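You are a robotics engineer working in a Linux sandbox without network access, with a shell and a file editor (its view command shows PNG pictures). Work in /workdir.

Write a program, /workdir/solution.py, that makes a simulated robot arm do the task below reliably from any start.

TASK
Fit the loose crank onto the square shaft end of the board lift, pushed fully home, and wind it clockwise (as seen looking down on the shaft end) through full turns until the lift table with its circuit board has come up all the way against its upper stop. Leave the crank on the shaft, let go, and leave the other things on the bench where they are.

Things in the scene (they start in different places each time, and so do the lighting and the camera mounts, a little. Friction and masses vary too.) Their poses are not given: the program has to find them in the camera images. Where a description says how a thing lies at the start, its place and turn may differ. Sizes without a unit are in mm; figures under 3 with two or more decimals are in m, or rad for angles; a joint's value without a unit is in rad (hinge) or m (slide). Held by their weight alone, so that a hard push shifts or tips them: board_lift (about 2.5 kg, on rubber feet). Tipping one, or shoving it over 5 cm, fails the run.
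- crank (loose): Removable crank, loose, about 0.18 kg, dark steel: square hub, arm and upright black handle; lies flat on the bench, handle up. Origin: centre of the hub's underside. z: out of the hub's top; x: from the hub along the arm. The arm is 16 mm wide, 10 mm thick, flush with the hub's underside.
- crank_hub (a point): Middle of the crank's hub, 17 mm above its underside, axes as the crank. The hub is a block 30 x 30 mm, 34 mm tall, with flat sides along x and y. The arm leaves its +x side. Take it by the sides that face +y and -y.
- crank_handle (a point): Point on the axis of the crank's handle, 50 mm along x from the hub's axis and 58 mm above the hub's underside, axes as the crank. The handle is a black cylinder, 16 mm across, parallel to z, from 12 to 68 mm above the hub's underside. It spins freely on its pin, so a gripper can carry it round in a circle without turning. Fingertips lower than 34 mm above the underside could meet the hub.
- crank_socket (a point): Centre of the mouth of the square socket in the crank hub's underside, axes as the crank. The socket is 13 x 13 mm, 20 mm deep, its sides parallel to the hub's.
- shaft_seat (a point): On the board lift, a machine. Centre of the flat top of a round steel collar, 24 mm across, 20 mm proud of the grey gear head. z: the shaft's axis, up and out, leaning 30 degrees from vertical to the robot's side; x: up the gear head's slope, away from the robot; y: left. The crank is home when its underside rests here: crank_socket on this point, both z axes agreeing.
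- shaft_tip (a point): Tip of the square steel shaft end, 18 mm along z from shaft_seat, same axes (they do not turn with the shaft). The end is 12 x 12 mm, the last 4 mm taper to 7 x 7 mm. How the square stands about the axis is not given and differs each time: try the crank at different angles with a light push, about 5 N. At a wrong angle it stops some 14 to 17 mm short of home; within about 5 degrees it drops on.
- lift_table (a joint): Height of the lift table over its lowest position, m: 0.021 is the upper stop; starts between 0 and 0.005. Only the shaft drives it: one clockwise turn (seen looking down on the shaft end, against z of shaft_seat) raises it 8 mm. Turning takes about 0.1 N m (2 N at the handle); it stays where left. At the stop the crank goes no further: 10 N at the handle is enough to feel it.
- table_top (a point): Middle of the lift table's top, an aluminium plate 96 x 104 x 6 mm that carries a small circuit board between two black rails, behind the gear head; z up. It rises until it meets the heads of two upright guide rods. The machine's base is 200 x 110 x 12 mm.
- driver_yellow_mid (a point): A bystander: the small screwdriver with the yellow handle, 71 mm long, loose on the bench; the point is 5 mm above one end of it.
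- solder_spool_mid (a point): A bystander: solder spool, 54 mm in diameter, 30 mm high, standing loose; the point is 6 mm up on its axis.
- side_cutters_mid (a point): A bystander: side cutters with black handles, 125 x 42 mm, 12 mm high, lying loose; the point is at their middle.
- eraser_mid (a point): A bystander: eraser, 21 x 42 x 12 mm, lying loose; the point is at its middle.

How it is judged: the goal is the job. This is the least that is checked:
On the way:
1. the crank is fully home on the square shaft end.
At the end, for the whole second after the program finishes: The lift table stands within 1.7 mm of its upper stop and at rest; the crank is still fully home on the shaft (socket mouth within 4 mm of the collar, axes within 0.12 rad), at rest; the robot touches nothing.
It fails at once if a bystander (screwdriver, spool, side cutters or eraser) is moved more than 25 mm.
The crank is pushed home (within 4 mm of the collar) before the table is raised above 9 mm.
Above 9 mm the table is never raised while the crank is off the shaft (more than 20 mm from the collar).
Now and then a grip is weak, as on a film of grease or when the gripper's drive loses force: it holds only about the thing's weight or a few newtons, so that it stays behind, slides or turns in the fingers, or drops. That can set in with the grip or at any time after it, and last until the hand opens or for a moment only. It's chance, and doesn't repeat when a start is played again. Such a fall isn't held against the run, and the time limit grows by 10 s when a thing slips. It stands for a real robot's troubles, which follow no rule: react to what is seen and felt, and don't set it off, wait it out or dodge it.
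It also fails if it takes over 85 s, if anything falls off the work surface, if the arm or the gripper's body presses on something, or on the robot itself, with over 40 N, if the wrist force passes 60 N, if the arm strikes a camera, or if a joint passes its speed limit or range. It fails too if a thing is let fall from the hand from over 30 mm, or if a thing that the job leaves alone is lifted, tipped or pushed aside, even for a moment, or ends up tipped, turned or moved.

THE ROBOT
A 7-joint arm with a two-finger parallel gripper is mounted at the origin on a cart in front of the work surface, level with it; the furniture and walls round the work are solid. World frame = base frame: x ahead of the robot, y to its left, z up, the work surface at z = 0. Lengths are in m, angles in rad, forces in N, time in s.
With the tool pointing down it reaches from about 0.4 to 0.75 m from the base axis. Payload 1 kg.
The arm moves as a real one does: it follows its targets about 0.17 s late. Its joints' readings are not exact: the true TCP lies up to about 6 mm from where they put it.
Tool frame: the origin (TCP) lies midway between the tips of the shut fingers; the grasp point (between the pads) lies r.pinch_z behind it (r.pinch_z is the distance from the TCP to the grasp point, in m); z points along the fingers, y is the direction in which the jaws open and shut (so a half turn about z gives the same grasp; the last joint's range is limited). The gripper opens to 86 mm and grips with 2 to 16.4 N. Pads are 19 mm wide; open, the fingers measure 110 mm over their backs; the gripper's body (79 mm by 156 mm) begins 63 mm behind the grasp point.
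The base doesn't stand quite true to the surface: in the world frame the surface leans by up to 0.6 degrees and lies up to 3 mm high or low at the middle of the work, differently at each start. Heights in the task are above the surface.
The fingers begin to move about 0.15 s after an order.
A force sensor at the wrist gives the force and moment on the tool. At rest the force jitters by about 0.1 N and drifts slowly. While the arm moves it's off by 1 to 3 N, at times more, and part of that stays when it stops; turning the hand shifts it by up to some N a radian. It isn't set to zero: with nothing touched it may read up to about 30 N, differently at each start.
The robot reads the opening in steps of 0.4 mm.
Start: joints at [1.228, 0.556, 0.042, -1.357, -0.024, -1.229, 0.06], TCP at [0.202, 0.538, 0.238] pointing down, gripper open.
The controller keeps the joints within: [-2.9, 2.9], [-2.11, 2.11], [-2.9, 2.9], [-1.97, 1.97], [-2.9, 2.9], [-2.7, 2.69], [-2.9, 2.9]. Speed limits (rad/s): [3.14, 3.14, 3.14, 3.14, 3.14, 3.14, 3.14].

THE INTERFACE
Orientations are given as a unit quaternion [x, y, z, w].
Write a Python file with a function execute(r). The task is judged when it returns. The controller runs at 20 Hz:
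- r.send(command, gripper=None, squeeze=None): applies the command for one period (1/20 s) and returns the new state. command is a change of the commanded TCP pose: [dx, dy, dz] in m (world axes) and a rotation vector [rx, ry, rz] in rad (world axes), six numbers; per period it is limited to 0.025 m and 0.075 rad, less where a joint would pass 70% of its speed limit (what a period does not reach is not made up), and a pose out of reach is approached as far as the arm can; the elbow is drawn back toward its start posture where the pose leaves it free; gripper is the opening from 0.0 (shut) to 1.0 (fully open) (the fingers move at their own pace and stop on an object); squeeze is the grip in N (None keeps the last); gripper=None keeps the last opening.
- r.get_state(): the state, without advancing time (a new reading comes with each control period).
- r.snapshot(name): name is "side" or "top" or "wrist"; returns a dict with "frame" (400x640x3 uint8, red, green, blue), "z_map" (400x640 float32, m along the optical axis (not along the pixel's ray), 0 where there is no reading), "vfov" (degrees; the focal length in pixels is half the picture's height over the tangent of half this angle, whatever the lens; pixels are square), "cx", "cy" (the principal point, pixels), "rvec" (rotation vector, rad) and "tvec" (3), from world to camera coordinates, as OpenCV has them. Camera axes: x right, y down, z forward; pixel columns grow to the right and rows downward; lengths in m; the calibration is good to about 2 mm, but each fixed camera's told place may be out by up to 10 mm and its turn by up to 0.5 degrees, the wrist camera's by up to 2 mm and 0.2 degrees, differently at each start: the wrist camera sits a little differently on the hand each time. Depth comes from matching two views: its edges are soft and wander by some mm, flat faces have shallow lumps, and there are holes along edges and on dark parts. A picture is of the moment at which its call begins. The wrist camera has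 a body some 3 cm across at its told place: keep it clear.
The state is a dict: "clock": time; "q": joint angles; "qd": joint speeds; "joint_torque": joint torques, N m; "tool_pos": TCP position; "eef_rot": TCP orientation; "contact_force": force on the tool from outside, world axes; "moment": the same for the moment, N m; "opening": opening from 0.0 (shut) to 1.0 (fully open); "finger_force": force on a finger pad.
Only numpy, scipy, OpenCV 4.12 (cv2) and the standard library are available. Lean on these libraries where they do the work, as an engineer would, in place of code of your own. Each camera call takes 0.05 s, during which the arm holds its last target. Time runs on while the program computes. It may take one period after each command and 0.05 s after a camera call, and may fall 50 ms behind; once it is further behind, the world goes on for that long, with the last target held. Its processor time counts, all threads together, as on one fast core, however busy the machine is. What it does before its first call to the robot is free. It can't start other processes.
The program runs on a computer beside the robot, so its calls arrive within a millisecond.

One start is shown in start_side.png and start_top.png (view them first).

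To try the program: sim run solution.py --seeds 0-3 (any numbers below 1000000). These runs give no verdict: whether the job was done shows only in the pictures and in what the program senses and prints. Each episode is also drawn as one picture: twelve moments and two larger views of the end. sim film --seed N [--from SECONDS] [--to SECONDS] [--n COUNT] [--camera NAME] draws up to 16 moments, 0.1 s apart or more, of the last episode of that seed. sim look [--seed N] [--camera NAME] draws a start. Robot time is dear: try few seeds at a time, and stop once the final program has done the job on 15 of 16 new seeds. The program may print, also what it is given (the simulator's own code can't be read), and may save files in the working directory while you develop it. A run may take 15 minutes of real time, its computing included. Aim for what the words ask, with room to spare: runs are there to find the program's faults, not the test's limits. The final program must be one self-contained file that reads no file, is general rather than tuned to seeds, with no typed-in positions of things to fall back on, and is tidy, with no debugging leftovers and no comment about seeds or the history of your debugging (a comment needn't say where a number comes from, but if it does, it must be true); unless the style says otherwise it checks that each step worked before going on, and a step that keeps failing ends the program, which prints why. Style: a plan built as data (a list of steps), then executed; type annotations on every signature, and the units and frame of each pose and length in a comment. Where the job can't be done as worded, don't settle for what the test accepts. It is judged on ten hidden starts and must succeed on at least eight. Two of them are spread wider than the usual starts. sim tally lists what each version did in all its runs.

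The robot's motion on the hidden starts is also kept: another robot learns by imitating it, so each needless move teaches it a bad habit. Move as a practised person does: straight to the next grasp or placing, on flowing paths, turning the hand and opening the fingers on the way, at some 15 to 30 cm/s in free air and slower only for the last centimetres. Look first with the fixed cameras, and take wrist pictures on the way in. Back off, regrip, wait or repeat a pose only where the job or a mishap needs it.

View /workdir/start_side.png

View /workdir/start_top.png

```bash
cd /workdir; ls -la; sim --help; sim run --help; sim look --help; sim film --help; nproc; python3 -c "import cv2,scipy,numpy;print(cv2.__version__,scipy.__version__,numpy.__version__)"; python3 -c "import matplotlib"
```

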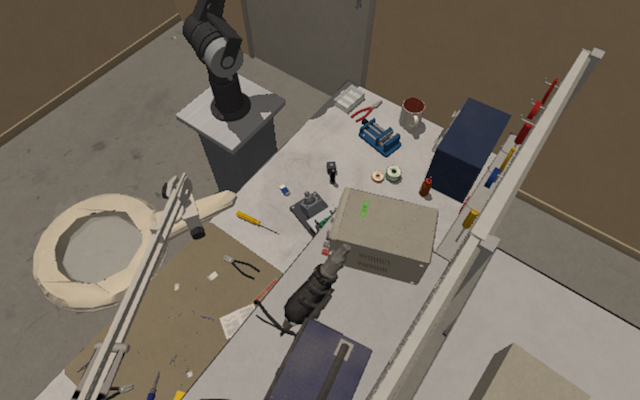

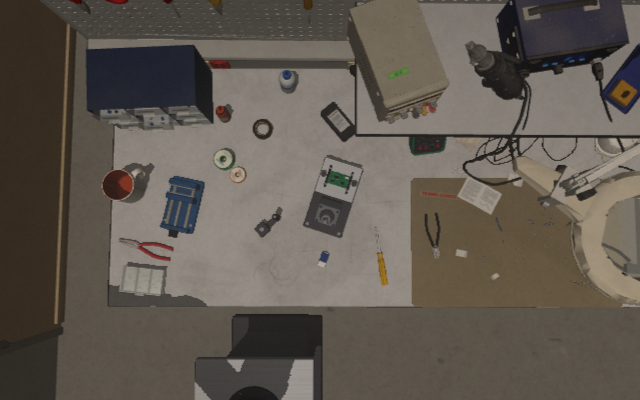

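```text
total 676
drwxr-xr-x  3 agent agent   4096 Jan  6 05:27 .
drwxr-xr-x 23 root  root    4096 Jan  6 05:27 ..
drwxr-xr-x  2 agent agent   4096 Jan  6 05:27 pics
-rw-r--r--  1 agent agent 349030 Jan  1  1970 start_side.png
-rw-r--r--  1 agent agent 325467 Jan  1  1970 start_top.png
usage: sim [-h] {run,look,film,tally} ...

positional arguments:
  {run,look,film,tally}

options:
  -h, --help            show this help message and exit
usage: sim run [-h] [--seeds SEEDS] [--film] program

positional arguments:
  program

options:
  -h, --help     show this help message and exit
  --seeds SEEDS
  --film
usage: sim look [-h] [--seed SEED] [--camera CAMERA]

options:
  -h, --help       show this help message and exit
  --seed SEED
  --camera CAMERA
usage: sim film [-h] [--seed SEED] [--from START] [--to STOP] [--n N]
                [--camera CAMERA]

options:
  -h, --help       show this help message and exit
  --seed SEED
  --from START
  --to STOP
  --n N
  --camera CAMERA
4
4.12.0 1.16.1 2.3.5
Traceback (most recent call last):
  File "<string>", line 1, in <module>
    import matplotlib
ModuleNotFoundError: No module named 'matplotlib'
```

```bash
cd /workdir; mkdir -p data; cat > grab.py <<'E'
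import numpy as np, pickle, os, time
def execute(r):
    s=r.get_state(); print(s, r.pinch_z, [a for a in dir(r) if not a.startswith('_')])
    d={n:r.snapshot(n) for n in ("top","side","wrist")}
    d['state']=s
    for n in ("top","side","wrist"): print(n,{k:v for k,v in d[n].items() if k not in('frame','z_map')})
    i=len(os.listdir('data'))
    pickle.dump(d,open(f'data/g{i}.pkl','wb'))
E
time sim run grab.py --seeds 0; ls data pics
```

```bash
cd /workdir; for s in 1 2 3; do sim look --seed $s --camera top; done; sim look --seed 0 --camera wrist; sim tally
```

```text
seed 0: ran (1.45 s)
  peaks (forces smoothed over 0.04 s; joint_speed as a share of its limit): {'wrist_N': 0.14, 'joint_speed': 0.0}
  printed:
    {'clock': 0.0, 'q': array([ 1.2275326 ,  0.55586636,  0.04359558, -1.35714008, -0.02160822,
           -1.2293075 ,  0.06033114]), 'qd': array([-0.00710528, -0.00126852, -0.00449657,  0.00173915, -0.00198612,
            0.00145843,  0.0002928 ]), 'joint_torque': array([ -0.16252958, -40.23413833,  -1.7082264 ,  12.53190076,
            -0.6375884 ,  -0.09664499,   0.06331596]), 'tool_pos': array([0.20123843, 0.53859702, 0.23820929]), 'eef_rot': array([ 0.82207965,  0.56937097, -0.00089536, -0.00097549]), 'contact_force': array([  6.24950497,  12.06010296, -20.20376912]), 'moment': array([ 0.29844457, -0.37574544, -0.13341801]), 'finger_force': 0.0, 'opening': 0.9988543371522095} 0.0115 ['Unreachable', 'get_state', 'pinch_z', 'send', 'snapshot']
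    top {'vfov': 42.70129900437643, 'cx': 330.1010217167916, 'cy': 202.3344533116699, 'rvec': array([ 2.18973606, -2.1903545 ,  0.05837749]), 'tvec': array([-0.18717783,  0.57339946,  1.3676292 ])}
    side {'vfov': 50.79177513531, 'cx': 318.0157484524426, 'cy': 202.03399989341042, 'rvec': array([ 2.48703275,  0.81172472, -0.23965143]), 'tvec': array([-0.30941355, -0.3771463 ,  1.63726169])}
    wrist {'vfov': 59.99123762077185, 'cx': 316.64926872745485, 'cy': 200.96851284794693, 'rvec': array([-2.81011029,  0.50769407,  0.07805144]), 'tvec': array([-0.01699535,  0.5136583 ,  0.55440977])}
1 run
data:
g0.pkl

pics:

real	0m7.406s
user	0m0.017s
sys	0m0.013s
```

```text
picture: /workdir/pics/look_1.png
picture: /workdir/pics/look_2.png
picture: /workdir/pics/look_3.png
picture: /workdir/pics/look_4.png
version 1, grab.py: 1 runs, on seeds 0; peak wrist force 0 N, highest fall 0 mm, largest shift of a thing to be left alone 0 mm
The program as it stands hasn't run.
```

View /workdir/pics/look_1.png

View /workdir/pics/look_2.png

View /workdir/pics/look_3.png

View /workdir/pics/look_4.png

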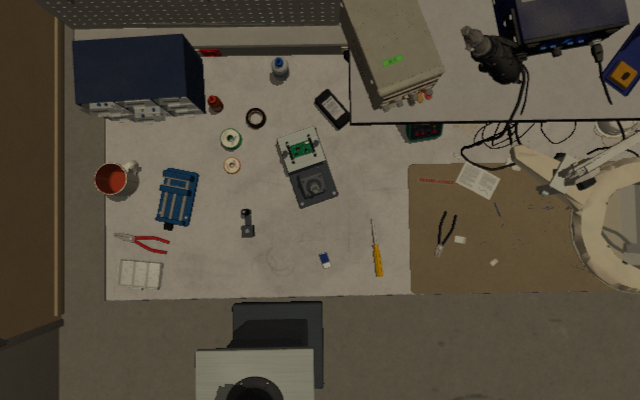

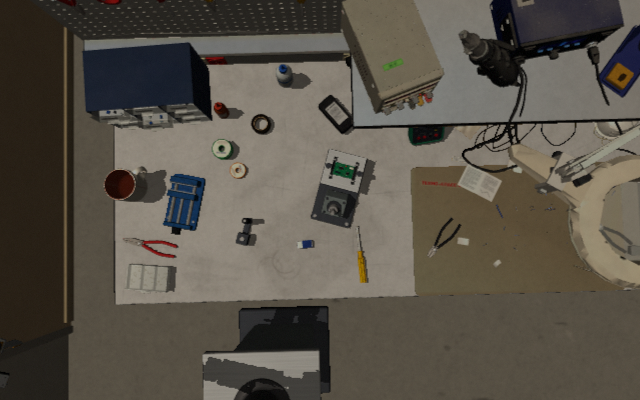

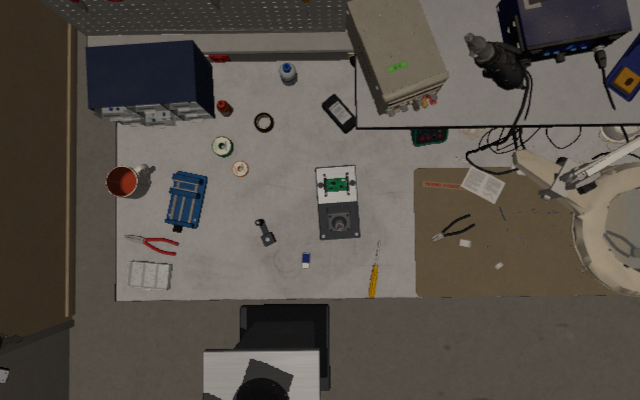

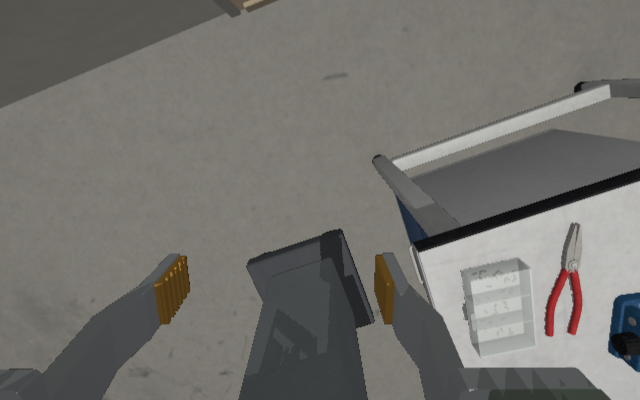

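```bash
cd /workdir; sim run grab.py --seeds 1-5 | grep -v "^  " ; cat > u.py <<'E'
import numpy as np, cv2, pickle
from scipy.spatial.transform import Rotation as Ro
np.set_printoptions(precision=4,suppress=True,linewidth=160)
def cloud(s):
    z=s['z_map'];f=200/np.tan(np.radians(s['vfov'])/2)
    v,u=np.mgrid[:400,:640]
    P=np.stack([(u-s['cx'])/f*z,(v-s['cy'])/f*z,z],-1)
    R=Ro.from_rotvec(s['rvec']).as_matrix()
    W=(P-s['tvec'])@R
    W[z<=0]=np.nan
    return W
def cam(s):
    R=Ro.from_rotvec(s['rvec']).as_matrix(); return R.T,-R.T@s['tvec']
def hm(W,lo=-.01,hi=.13):
    h=np.nan_to_num((W[...,2]-lo)/(hi-lo)); im=cv2.applyColorMap((np.clip(h,0,1)*255).astype(np.uint8),cv2.COLORMAP_TURBO); im[np.isnan(W[...,2])]=0; return im
E
cat > v.py <<'E'
from u import *
rows=[]
for i in range(6):
    d=pickle.load(open(f'data/g{i}.pkl','rb'));s=d['top'];W=cloud(s)
    a=s['frame'][120:290,200:400,::-1];b=hm(W)[120:290,200:400]
    rows.append(cv2.resize(np.hstack([a,b]),None,fx=2.4,fy=2.4,interpolation=cv2.INTER_NEAREST))
    print(cam(s)[1],cam(d['side'])[1])
    Rt=Ro.from_quat(d['state']['eef_rot']).as_matrix();Rc,pc=cam(d['wrist'])
    print(Rt.T@(pc-d['state']['tool_pos']));print(Rt.T@Rc)
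cv2.imwrite('pics/a.png',np.vstack([np.hstack(rows[i:i+2]) for i in (0,2,4)]))
d=pickle.load(open(f'data/g0.pkl','rb'))
cv2.imwrite('pics/b.png',cv2.resize(hm(cloud(d['top']),-.02,.6),None,fx=2,fy=2))
W=cloud(d['top'])
for p in [(125,360),(125,450),(100,400),(220,590),(200,530),(90,150),(180,118),(200,183),(215,325),(300,300),(70,300)]: print(p,W[p])
E
python3 v.py
```

View /workdir/pics/a.png

View /workdir/pics/b.png

```text
seed 1: ran (1.45 s)
seed 2: ran (1.45 s)
seed 3: ran (1.45 s)
seed 4: ran (1.45 s)
seed 5: ran (1.45 s)
5 run
[ 0.4936 -0.1934  1.3976] [ 0.9522 -0.7542  1.2013]
[ 0.0758  0.0177 -0.1462]
[[ 0.0014 -0.9583 -0.2857]
 [ 1.      0.0014  0.0003]
 [ 0.0001 -0.2857  0.9583]]
[ 0.4787 -0.2084  1.4115] [ 0.9394 -0.7497  1.2185]
[ 0.0761  0.018  -0.1482]
[[ 0.0013 -0.9594 -0.282 ]
 [ 1.      0.001   0.001 ]
 [-0.0006 -0.282   0.9594]]
[ 0.4755 -0.2141  1.4197] [ 0.9737 -0.754   1.2176]
[ 0.0757  0.0177 -0.1461]
[[ 0.0015 -0.9583 -0.2858]
 [ 1.      0.0015  0.0003]
 [ 0.0002 -0.2858  0.9583]]
[ 0.4997 -0.194   1.3875] [ 0.9798 -0.7423  1.2221]
[ 0.0758  0.0178 -0.1462]
[[ 0.0013 -0.9583 -0.2857]
 [ 1.      0.0012  0.0003]
 [ 0.     -0.2857  0.9583]]
[ 0.4993 -0.1947  1.3853] [ 0.9657 -0.7409  1.2277]
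[ 0.0758  0.0178 -0.1462]
[[ 0.0013 -0.9583 -0.2857]
 [ 1.      0.0013  0.0003]
 [ 0.     -0.2857  0.9583]]
[ 0.4671 -0.2098  1.4123] [ 0.9787 -0.7639  1.2078]
[ 0.0758  0.0177 -0.1462]
[[ 0.0014 -0.9583 -0.2857]
 [ 1.      0.0013  0.0003]
 [ 0.0001 -0.2857  0.9583]]
(125, 360) [ 0.7781 -0.2672  0.0469]
(125, 450) [ 0.7213 -0.4446  0.3159]
(100, 400) [ 0.7412 -0.3207  0.4475]
(220, 590) [ 0.5131 -0.6187  0.5508]
(200, 530) [ 0.5803 -0.7323  0.0028]
(90, 150) [0.8278 0.2367 0.2097]
(180, 118) [0.632  0.3791 0.0391]
(200, 183) [0.5788 0.2063 0.0326]
(215, 325) [ 0.5394 -0.1734  0.0069]
(300, 300) [ 0.3099 -0.106   0.0035]
(70, 300) [ 0.927  -0.1068  0.0484]
```

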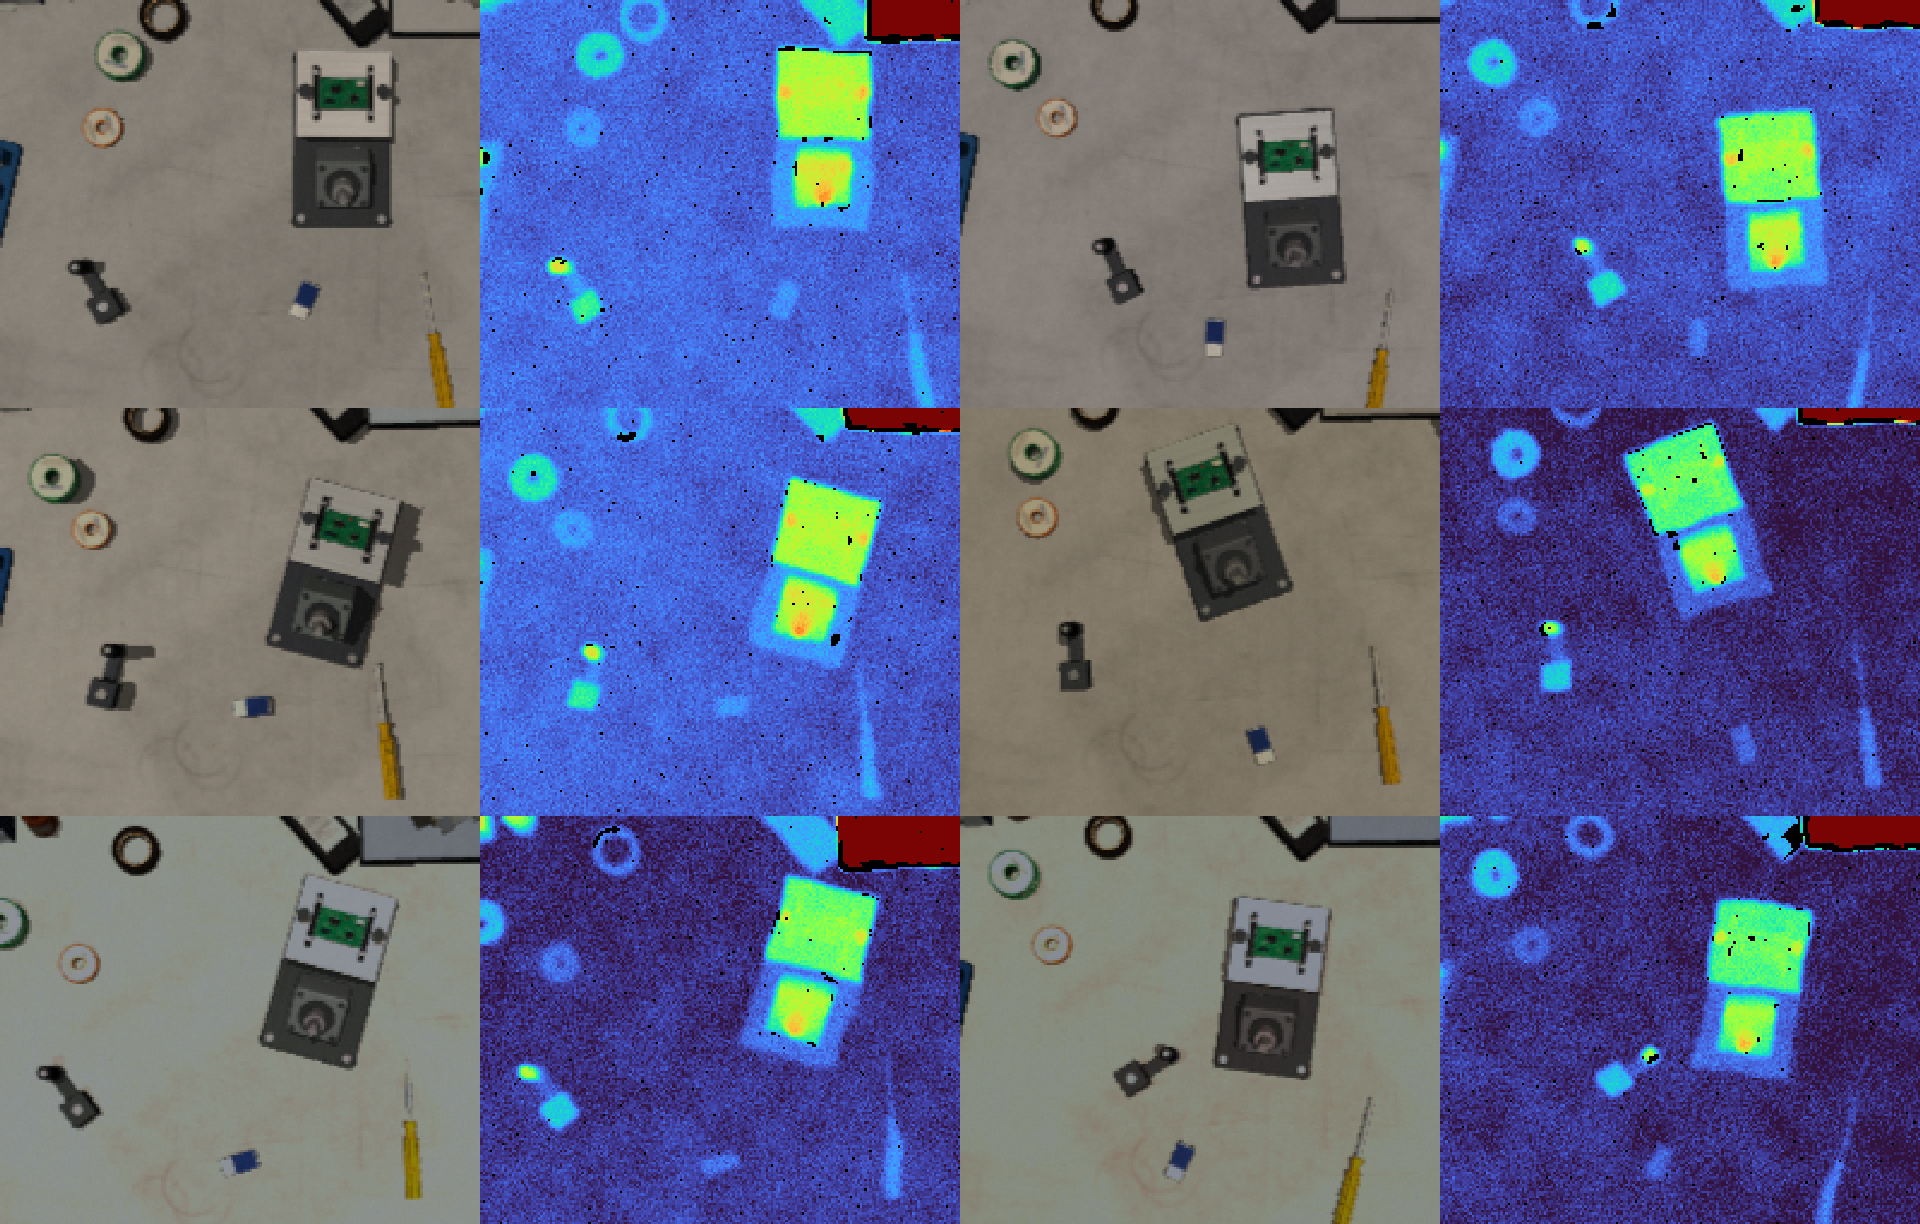

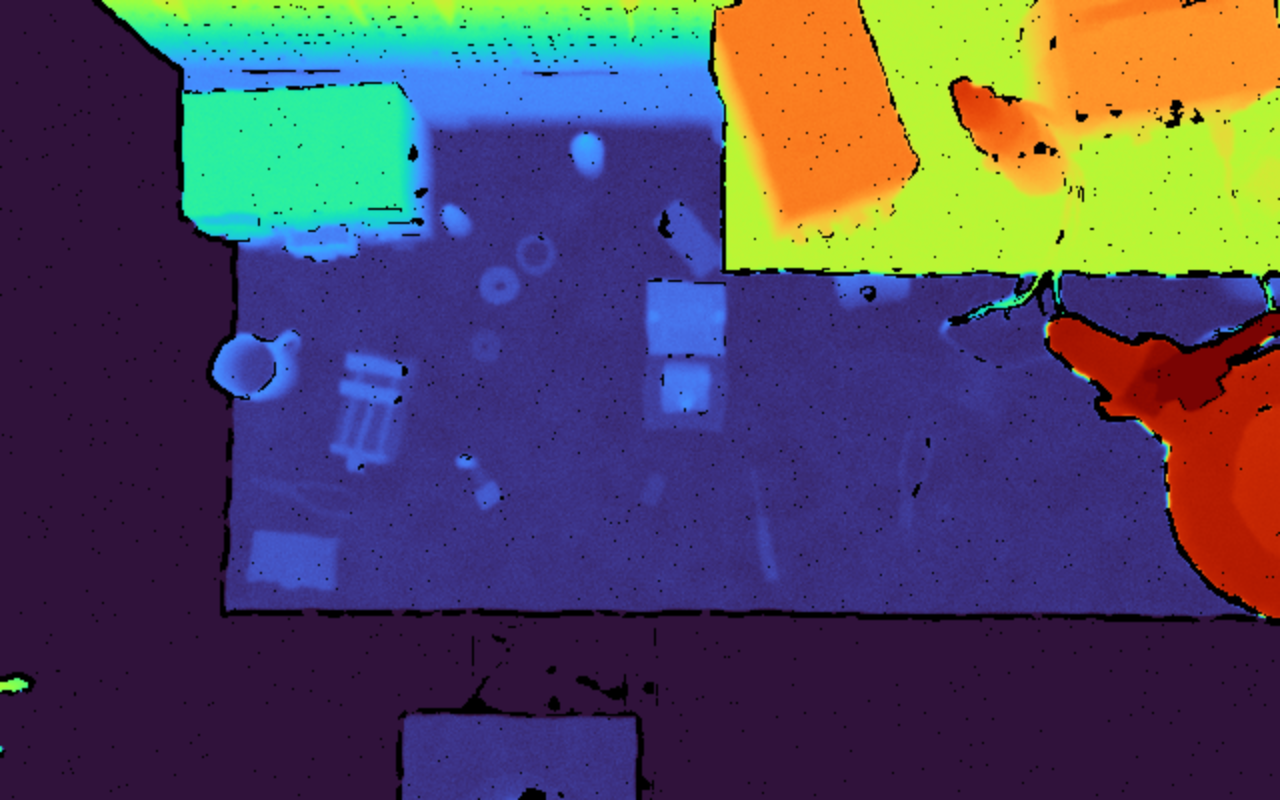

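```bash
cd /workdir; python3 -c "
from u import *
W=cloud(pickle.load(open('data/g0.pkl','rb'))['top'])
for p in [(247,243),(231,233),(200,343),(159,343)]: print(W[p])"
cat > ex1.py <<'E'
import numpy as np, pickle, cv2
from scipy.spatial.transform import Rotation as Ro
def cloud(s):
    z=s['z_map'];f=200/np.tan(np.radians(s['vfov'])/2)
    v,u=np.mgrid[:400,:640]
    P=np.stack([(u-s['cx'])/f*z,(v-s['cy'])/f*z,z],-1)
    return (P-s['tvec'])@Ro.from_rotvec(s['rvec']).as_matrix()
def execute(r):
    W=cloud(r.snapshot('top')); hub=W[247,243]; sh=W[200,343]
    s=r.get_state(); c=[s['tool_pos'].copy(),Ro.from_quat(s['eef_rot'])]; log=[];pics=[]
    def snap(): 
        st=r.get_state(); p=r.snapshot('wrist'); p['state']=st; pics.append(p)
    def go(p,R,T,hold=10,mid=False,g=None):
        p0,R0=c; rv=(R*R0.inv()).as_rotvec(); n=int(T*20)
        for i in range(1,n+hold+1):
            t=min(i/n,1); a=t**3*(10-15*t+6*t*t)
            pn=p0+a*(p-p0); Rn=Ro.from_rotvec(a*rv)*R0
            s=r.send(np.r_[pn-c[0],(Rn*c[1].inv()).as_rotvec()],gripper=g); c[0]=pn;c[1]=Rn
            log.append((s,pn,Rn.as_quat()))
            if mid and i==n//2: snap()
        snap()
    down=lambda yaw,tilt=0,spin=0: Ro.from_euler('z',yaw)*Ro.from_euler('y',-tilt)*Ro.from_euler('z',spin)*Ro.from_euler('x',np.pi)
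    go(np.r_[hub[:2],.15],down(.5),3.5)
    go(np.r_[hub[:2],.085],down(.5),1)
    t=np.radians(30); z=np.array([-.5,0,.866])
    go(np.r_[hub[:2],.16],down(.2),1)
    go(sh+z*.08+[0,.05,0],down(0,t),1.5,mid=True)
    go(sh+z*.08,down(0,t),.8)
    go(sh+z*.03,down(0,t),.8)
    go(sh+z*.03+[-.04,0,0],down(0,t),.8,g=0.)
    go(sh+z*.07+[0.03,0,.03],down(0,0),1.5,g=1.)
    go(sh+z*.08+[-.1,0,0],down(0,t,.7),1.8)
    pickle.dump((log,pics),open('data/ex1.pkl','wb'))
E
sim run ex1.py --seeds 0
cat > v.py <<'E'
from u import *
log,pics=pickle.load(open('data/ex1.pkl','rb'))
ims=[np.hstack([p['frame'][...,::-1],hm(cloud(p))]) for p in pics]
cv2.imwrite('pics/a.png',np.vstack([ims[i] for i in (0,1,3,4)]))
cv2.imwrite('pics/b.png',np.vstack([ims[i] for i in (6,7,8,9)]))
for s,p,q in log[::6]: print(round(s['clock'],2),s['q'],s['tool_pos'],(s['tool_pos']-p)*1e3,s['contact_force'].round(1))
for p in pics:
    st=p['state'];Rt=Ro.from_quat(st['eef_rot']).as_matrix();Rc,pc=cam(p);print(Rt.T@(pc-st['tool_pos']),Ro.from_matrix(Rt.T@Rc).as_rotvec())
E
python3 v.py
```

View /workdir/pics/a.png

View /workdir/pics/b.png

```text
[0.4538 0.042  0.0462]
[0.4959 0.0628 0.077 ]
[ 0.5749 -0.2206  0.0932]
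[ 0.684  -0.2213  0.067 ]
seed 0: ran (19.05 s)
  peaks (forces smoothed over 0.04 s; joint_speed as a share of its limit): {'wrist_N': 1.16, 'joint_speed': 0.68}
seed 0 drawn, picture: /workdir/pics/film_7_0.png
1 run
0.1 [ 1.2276  0.5558  0.0436 -1.357  -0.0215 -1.2292  0.0603] [0.2012 0.5387 0.2382] [-0.2255  0.1266 -0.0051] [  6.2  12.  -20.1]
0.4 [ 1.2277  0.5545  0.0437 -1.3571 -0.0215 -1.2291  0.0603] [0.2011 0.5388 0.239 ] [-2.4048  4.4398  1.5257] [  5.8  11.8 -20.1]
0.7 [ 1.2191  0.5411  0.0304 -1.3877 -0.0174 -1.2111  0.0556] [0.2082 0.5274 0.237 ] [-5.2049 12.3528  2.9856] [  5.4  12.3 -20.3]
1.0 [ 1.193   0.5084  0.0001 -1.4631 -0.0005 -1.1693  0.0406] [0.2235 0.4975 0.2316] [-10.0099  22.0554   4.5432] [  6.2  12.6 -20.9]
1.3 [ 1.1441  0.4617 -0.0472 -1.5719  0.0227 -1.1069  0.0092] [0.2488 0.4486 0.2233] [-14.7123  32.2151   6.8118] [  4.9  12.2 -20.4]
1.6 [ 1.0625  0.4157 -0.1066 -1.6902  0.0488 -1.0355 -0.0478] [0.283  0.3827 0.2121] [-17.7864  39.3647   8.5515] [  6.4  13.4 -19.9]
1.9 [ 0.9425  0.3888 -0.17   -1.7871  0.0766 -0.9684 -0.1363] [0.3223 0.3062 0.1987] [-18.7181  42.0543   9.3131] [  7.   11.8 -20.2]
2.2 [ 0.7908  0.3866 -0.2264 -1.8401  0.1071 -0.9163 -0.2492] [0.3627 0.2282 0.1875] [-17.108   40.1873  11.6028] [  5.3  11.7 -20.1]
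2.5 [ 0.6298  0.4147 -0.2634 -1.8486  0.1367 -0.8843 -0.3607] [0.3982 0.1566 0.1753] [-14.3739  33.0868  10.9202] [  6.4  11.8 -20.7]
2.8 [ 0.4922  0.455  -0.2804 -1.832   0.16   -0.8713 -0.4446] [0.4236 0.0991 0.1636] [-12.6329  22.014    7.5058] [  7.5  11.7 -21.3]
3.1 [ 0.4005  0.4904 -0.2851 -1.8021  0.1736 -0.869  -0.4929] [0.4429 0.0626 0.1564] [-6.4366 11.3625  4.8641] [  7.5  12.4 -20. ]
3.4 [ 0.3569  0.513  -0.2849 -1.783   0.1776 -0.8691 -0.5112] [0.4525 0.0451 0.1513] [-1.0129  2.0238  1.2823] [  6.5  11.5 -20.1]
3.7 [ 0.3453  0.5159 -0.2814 -1.7798  0.1776 -0.8692 -0.513 ] [0.4544 0.0416 0.1505] [ 0.6909 -1.0463  0.5208] [  6.6  11.8 -20.3]
4.0 [ 0.3416  0.5159 -0.2742 -1.7799  0.1737 -0.8685 -0.5113] [0.455  0.0425 0.1499] [ 1.2578 -0.2117 -0.0736] [  6.4  12.  -20.4]
4.35 [ 0.3379  0.5159 -0.2687 -1.7799  0.1701 -0.8643 -0.5081] [0.4566 0.0426 0.1495] [ 2.914  -0.0563  6.217 ] [  6.6  11.5 -20.7]
4.65 [ 0.3289  0.5422 -0.2573 -1.8041  0.1765 -0.8134 -0.5146] [0.4561 0.042  0.1303] [ 2.3839 -0.7122 18.821 ] [  7.2  11.7 -20.4]
4.95 [ 0.3161  0.595  -0.2414 -1.8351  0.1971 -0.7348 -0.5321] [0.4548 0.0422 0.0971] [ 1.0612 -0.5132 10.3699] [  7.1  11.9 -20.5]
5.25 [ 0.3115  0.6132 -0.2357 -1.8447  0.2048 -0.7059 -0.5388] [0.455  0.0422 0.086 ] [ 1.2443 -0.4361  1.0126] [  6.6  11.2 -20. ]
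5.55 [ 0.3113  0.614  -0.2353 -1.8455  0.2055 -0.704  -0.5393] [0.4549 0.0423 0.0854] [ 1.2079 -0.3654  0.4288] [  6.8  11.6 -19.9]
5.9 [ 0.3113  0.6143 -0.2352 -1.8454  0.206  -0.7052 -0.5356] [0.4545 0.0424 0.0853] [ 0.8119 -0.2505 -7.4489] [  7.1  11.  -19.8]
6.2 [ 0.3346  0.5891 -0.2696 -1.8217  0.2121 -0.7677 -0.4483] [0.4519 0.0417 0.1055] [ -1.8201  -0.9254 -24.0024] [  6.8  11.5 -20.2]
6.5 [ 0.3722  0.5443 -0.3217 -1.775   0.215  -0.8637 -0.306 ] [0.4525 0.0422 0.1423] [ -1.2205  -0.4957 -15.6676] [  5.9  11.2 -20.5]
6.8 [ 0.3818  0.5243 -0.3347 -1.7557  0.2111 -0.8996 -0.2453] [0.4536 0.0426 0.1577] [-0.0848 -0.0856 -2.3274] [  6.7  11.5 -20.4]
7.1 [ 0.3809  0.5182 -0.3315 -1.7551  0.2016 -0.9014 -0.2347] [0.4544 0.0417 0.1605] [ 0.6872 -0.9291  0.5125] [  7.   11.7 -20.1]
7.45 [ 0.37    0.5137 -0.3184 -1.7553  0.1953 -0.8979 -0.2305] [0.4567 0.0417 0.1612] [0.0626 6.626  1.1482] [  6.6  12.1 -20.5]
7.75 [ 0.3157  0.4951 -0.3172 -1.7888  0.2054 -0.8201 -0.2769] [0.4665 0.0163 0.1607] [-8.4436 29.4621  0.2018] [  6.2  12.3 -19.8]
8.1 [ 0.1325  0.461  -0.3024 -1.854   0.2989 -0.6243 -0.4572] [ 0.4926 -0.0583  0.1617] [-11.7627  32.0589   0.6065] [  6.6  11.4 -19.4]
8.4 [-0.1114  0.4418 -0.1981 -1.8928  0.4599 -0.465  -0.7001] [ 0.518  -0.1235  0.1619] [-9.9061 28.683   0.2314] [  7.   10.8 -18.7]
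8.7 [-0.3039  0.4353 -0.0863 -1.9098  0.5956 -0.3814 -0.8887] [ 0.5321 -0.1668  0.1624] [-2.7238  3.7599  0.5996] [  6.9  10.4 -19.4]
9.0 [-0.3361  0.4348 -0.0609 -1.9135  0.6266 -0.3665 -0.9264] [ 0.5357 -0.1709  0.1623] [ 0.8107 -0.2705  0.5051] [  6.8  11.1 -19.5]
9.35 [-0.3373  0.4347 -0.0594 -1.914   0.6293 -0.3651 -0.9286] [ 0.536  -0.1708  0.1623] [ 1.1397 -0.0562  0.4708] [  6.9  11.1 -19.6]
9.65 [-0.3559  0.4347 -0.0538 -1.9134  0.631  -0.3713 -0.9425] [ 0.5337 -0.1763  0.1618] [-1.2288 13.5411 -0.0102] [  7.   11.  -19.7]
9.95 [-0.4331  0.4521 -0.0356 -1.8751  0.6334 -0.4062 -0.994 ] [ 0.5353 -0.2069  0.1628] [ 0.4345 11.2942  0.9786] [  6.7  11.4 -20. ]
10.25 [-0.4675  0.4631 -0.027  -1.8557  0.6339 -0.4249 -1.0176] [ 0.5357 -0.2202  0.1619] [0.8254 0.4014 0.1221] [  6.8  11.3 -19.5]
10.55 [-0.4688  0.4636 -0.0265 -1.8543  0.6339 -0.4263 -1.0193] [ 0.5361 -0.2206  0.1621] [1.1628 0.0489 0.2613] [  7.2  11.4 -19.6]
10.9 [-0.4701  0.4668 -0.0249 -1.8534  0.6355 -0.4257 -1.0211] [ 0.5365 -0.2205  0.1606] [-2.8508  0.0975  6.6447] [  7.1  11.2 -19.3]
11.2 [-0.4783  0.513   0.0013 -1.8448  0.654  -0.3834 -1.0391] [ 0.5484 -0.2207  0.1401] [-6.9598 -0.0903 13.8525] [  6.2  11.9 -20.1]
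11.5 [-0.4861  0.5581  0.0259 -1.834   0.6693 -0.3455 -1.0549] [ 0.5594 -0.2208  0.1202] [-0.5338 -0.1852  1.7246] [  7.   11.2 -20.6]
11.8 [-0.4867  0.5614  0.0285 -1.8325  0.6711 -0.3407 -1.0568] [ 0.561  -0.2211  0.1191] [ 1.08   -0.4627  0.6096] [  7.1  11.3 -19.4]
12.15 [-0.487   0.5619  0.0289 -1.8325  0.6714 -0.3403 -1.0574] [ 0.561  -0.2211  0.1189] [ 3.1004 -0.4521  0.3772] [  7.2  11.3 -19.7]
12.45 [-0.5104  0.5507  0.043  -1.8619  0.6896 -0.3312 -1.0903] [ 0.5498 -0.2212  0.116 ] [14.5228 -0.5478 -2.4994] [  6.3  11.5 -19.4]
12.75 [-0.5511  0.5132  0.0581 -1.9213  0.7401 -0.3202 -1.168 ] [ 0.5266 -0.2218  0.1188] [ 6.5778 -1.1887  0.3408] [  6.3  11.1 -19.1]
13.05 [-0.5571  0.5067  0.0583 -1.9335  0.7586 -0.3197 -1.1932] [ 0.5217 -0.2208  0.1188] [ 1.7556 -0.1459  0.3161] [  7.2  10.9 -19.5]
13.4 [-0.5573  0.5064  0.0583 -1.9343  0.7595 -0.3197 -1.1945] [ 0.5213 -0.2206  0.1187] [1.4034 0.0077 0.2183] [  7.1  11.  -19.5]
13.7 [-0.5302  0.507   0.0276 -1.9223  0.7312 -0.3412 -1.1526] [ 0.5194 -0.2206  0.1207] [-4.8402 -0.0096 -3.3681] [  6.7  11.  -20.3]
14.0 [-0.3684  0.5468 -0.1307 -1.7907  0.5634 -0.4954 -0.9221] [ 0.5305 -0.2191  0.134 ] [-8.1883  1.4915 -8.7907] [  6.5  11.8 -19.1]
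14.3 [-0.2414  0.6258 -0.2374 -1.56    0.3539 -0.7799 -0.6515] [ 0.5488 -0.2173  0.155 ] [ -8.0429   3.3337 -11.235 ] [  7.1  11.7 -19.8]
14.6 [-0.2182  0.7026 -0.2383 -1.3397  0.2129 -1.0503 -0.4916] [ 0.562  -0.2225  0.1755] [-6.1174 -1.8737 -5.3655] [  7.1  10.9 -20. ]
14.9 [-0.2233  0.7342 -0.2019 -1.2465  0.1493 -1.1659 -0.4318] [ 0.5694 -0.2198  0.1833] [-0.5485  0.8734  0.1859] [  6.9  10.8 -20.3]
15.2 [-0.2386  0.7355 -0.1716 -1.2395  0.1223 -1.1769 -0.4129] [ 0.5705 -0.2209  0.1823] [ 0.6361 -0.2672 -0.8294] [  6.8  11.  -20.2]
15.55 [-0.252   0.7299 -0.145  -1.2421  0.1017 -1.1767 -0.3999] [ 0.5717 -0.2214  0.1827] [ 2.4615 -0.7269 -0.3094] [  6.8  10.8 -20.3]
15.85 [-0.2611  0.6992 -0.128  -1.2977  0.0893 -1.127  -0.4225] [ 0.5659 -0.2212  0.1822] [ 9.9282 -0.5361  1.2803] [  7.4  11.3 -20.2]
16.15 [-0.2766  0.6042 -0.1172 -1.484   0.089  -0.9439 -0.5645] [ 0.543  -0.2225  0.1796] [19.923  -1.8244  3.8426] [  8.1  11.3 -20.7]
16.45 [-0.3532  0.4651 -0.0706 -1.7555  0.1488 -0.6698 -0.8607] [ 0.5049 -0.222   0.1745] [23.2503 -1.3176  5.3318] [  6.   10.8 -19.8]
16.75 [-0.4433  0.3767 -0.0645 -1.9427  0.4183 -0.4897 -1.3765] [ 0.4691 -0.2172  0.1691] [20.2337  3.4396  5.0661] [  7.1  13.3 -19.7]
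17.05 [-0.3642  0.4015 -0.297  -1.9637  0.8365 -0.5183 -1.9416] [ 0.4464 -0.2217  0.1686] [10.8612 -1.1066  6.6695] [  6.8  11.5 -19.4]
17.35 [-0.3296  0.4239 -0.3841 -1.9642  0.9695 -0.5525 -2.1143] [ 0.4421 -0.2223  0.168 ] [ 7.2472 -1.6407  6.258 ] [  6.8  11.7 -19.9]
17.65 [-0.3233  0.4354 -0.3942 -1.9653  0.9826 -0.5565 -2.127 ] [ 0.4406 -0.221   0.1633] [ 5.7014 -0.3337  1.5585] [  6.5  11.8 -20.4]
[ 0.0757  0.0178 -0.1461] [-0.2276 -0.2274  1.5575]
[ 0.0757  0.0178 -0.1461] [-0.2276 -0.2274  1.5575]
[ 0.0757  0.0178 -0.1461] [-0.2276 -0.2274  1.5575]
[ 0.0757  0.0178 -0.1461] [-0.2276 -0.2274  1.5575]
[ 0.0757  0.0178 -0.1461] [-0.2276 -0.2274  1.5576]
[ 0.0758  0.0178 -0.1461] [-0.2276 -0.2273  1.5575]
[ 0.0757  0.0178 -0.1461] [-0.2276 -0.2273  1.5576]
[ 0.0757  0.0178 -0.1461] [-0.2276 -0.2274  1.5575]
[ 0.0758  0.0178 -0.1461] [-0.2276 -0.2273  1.5575]
[ 0.0757  0.0178 -0.1461] [-0.2276 -0.2273  1.5575]
```

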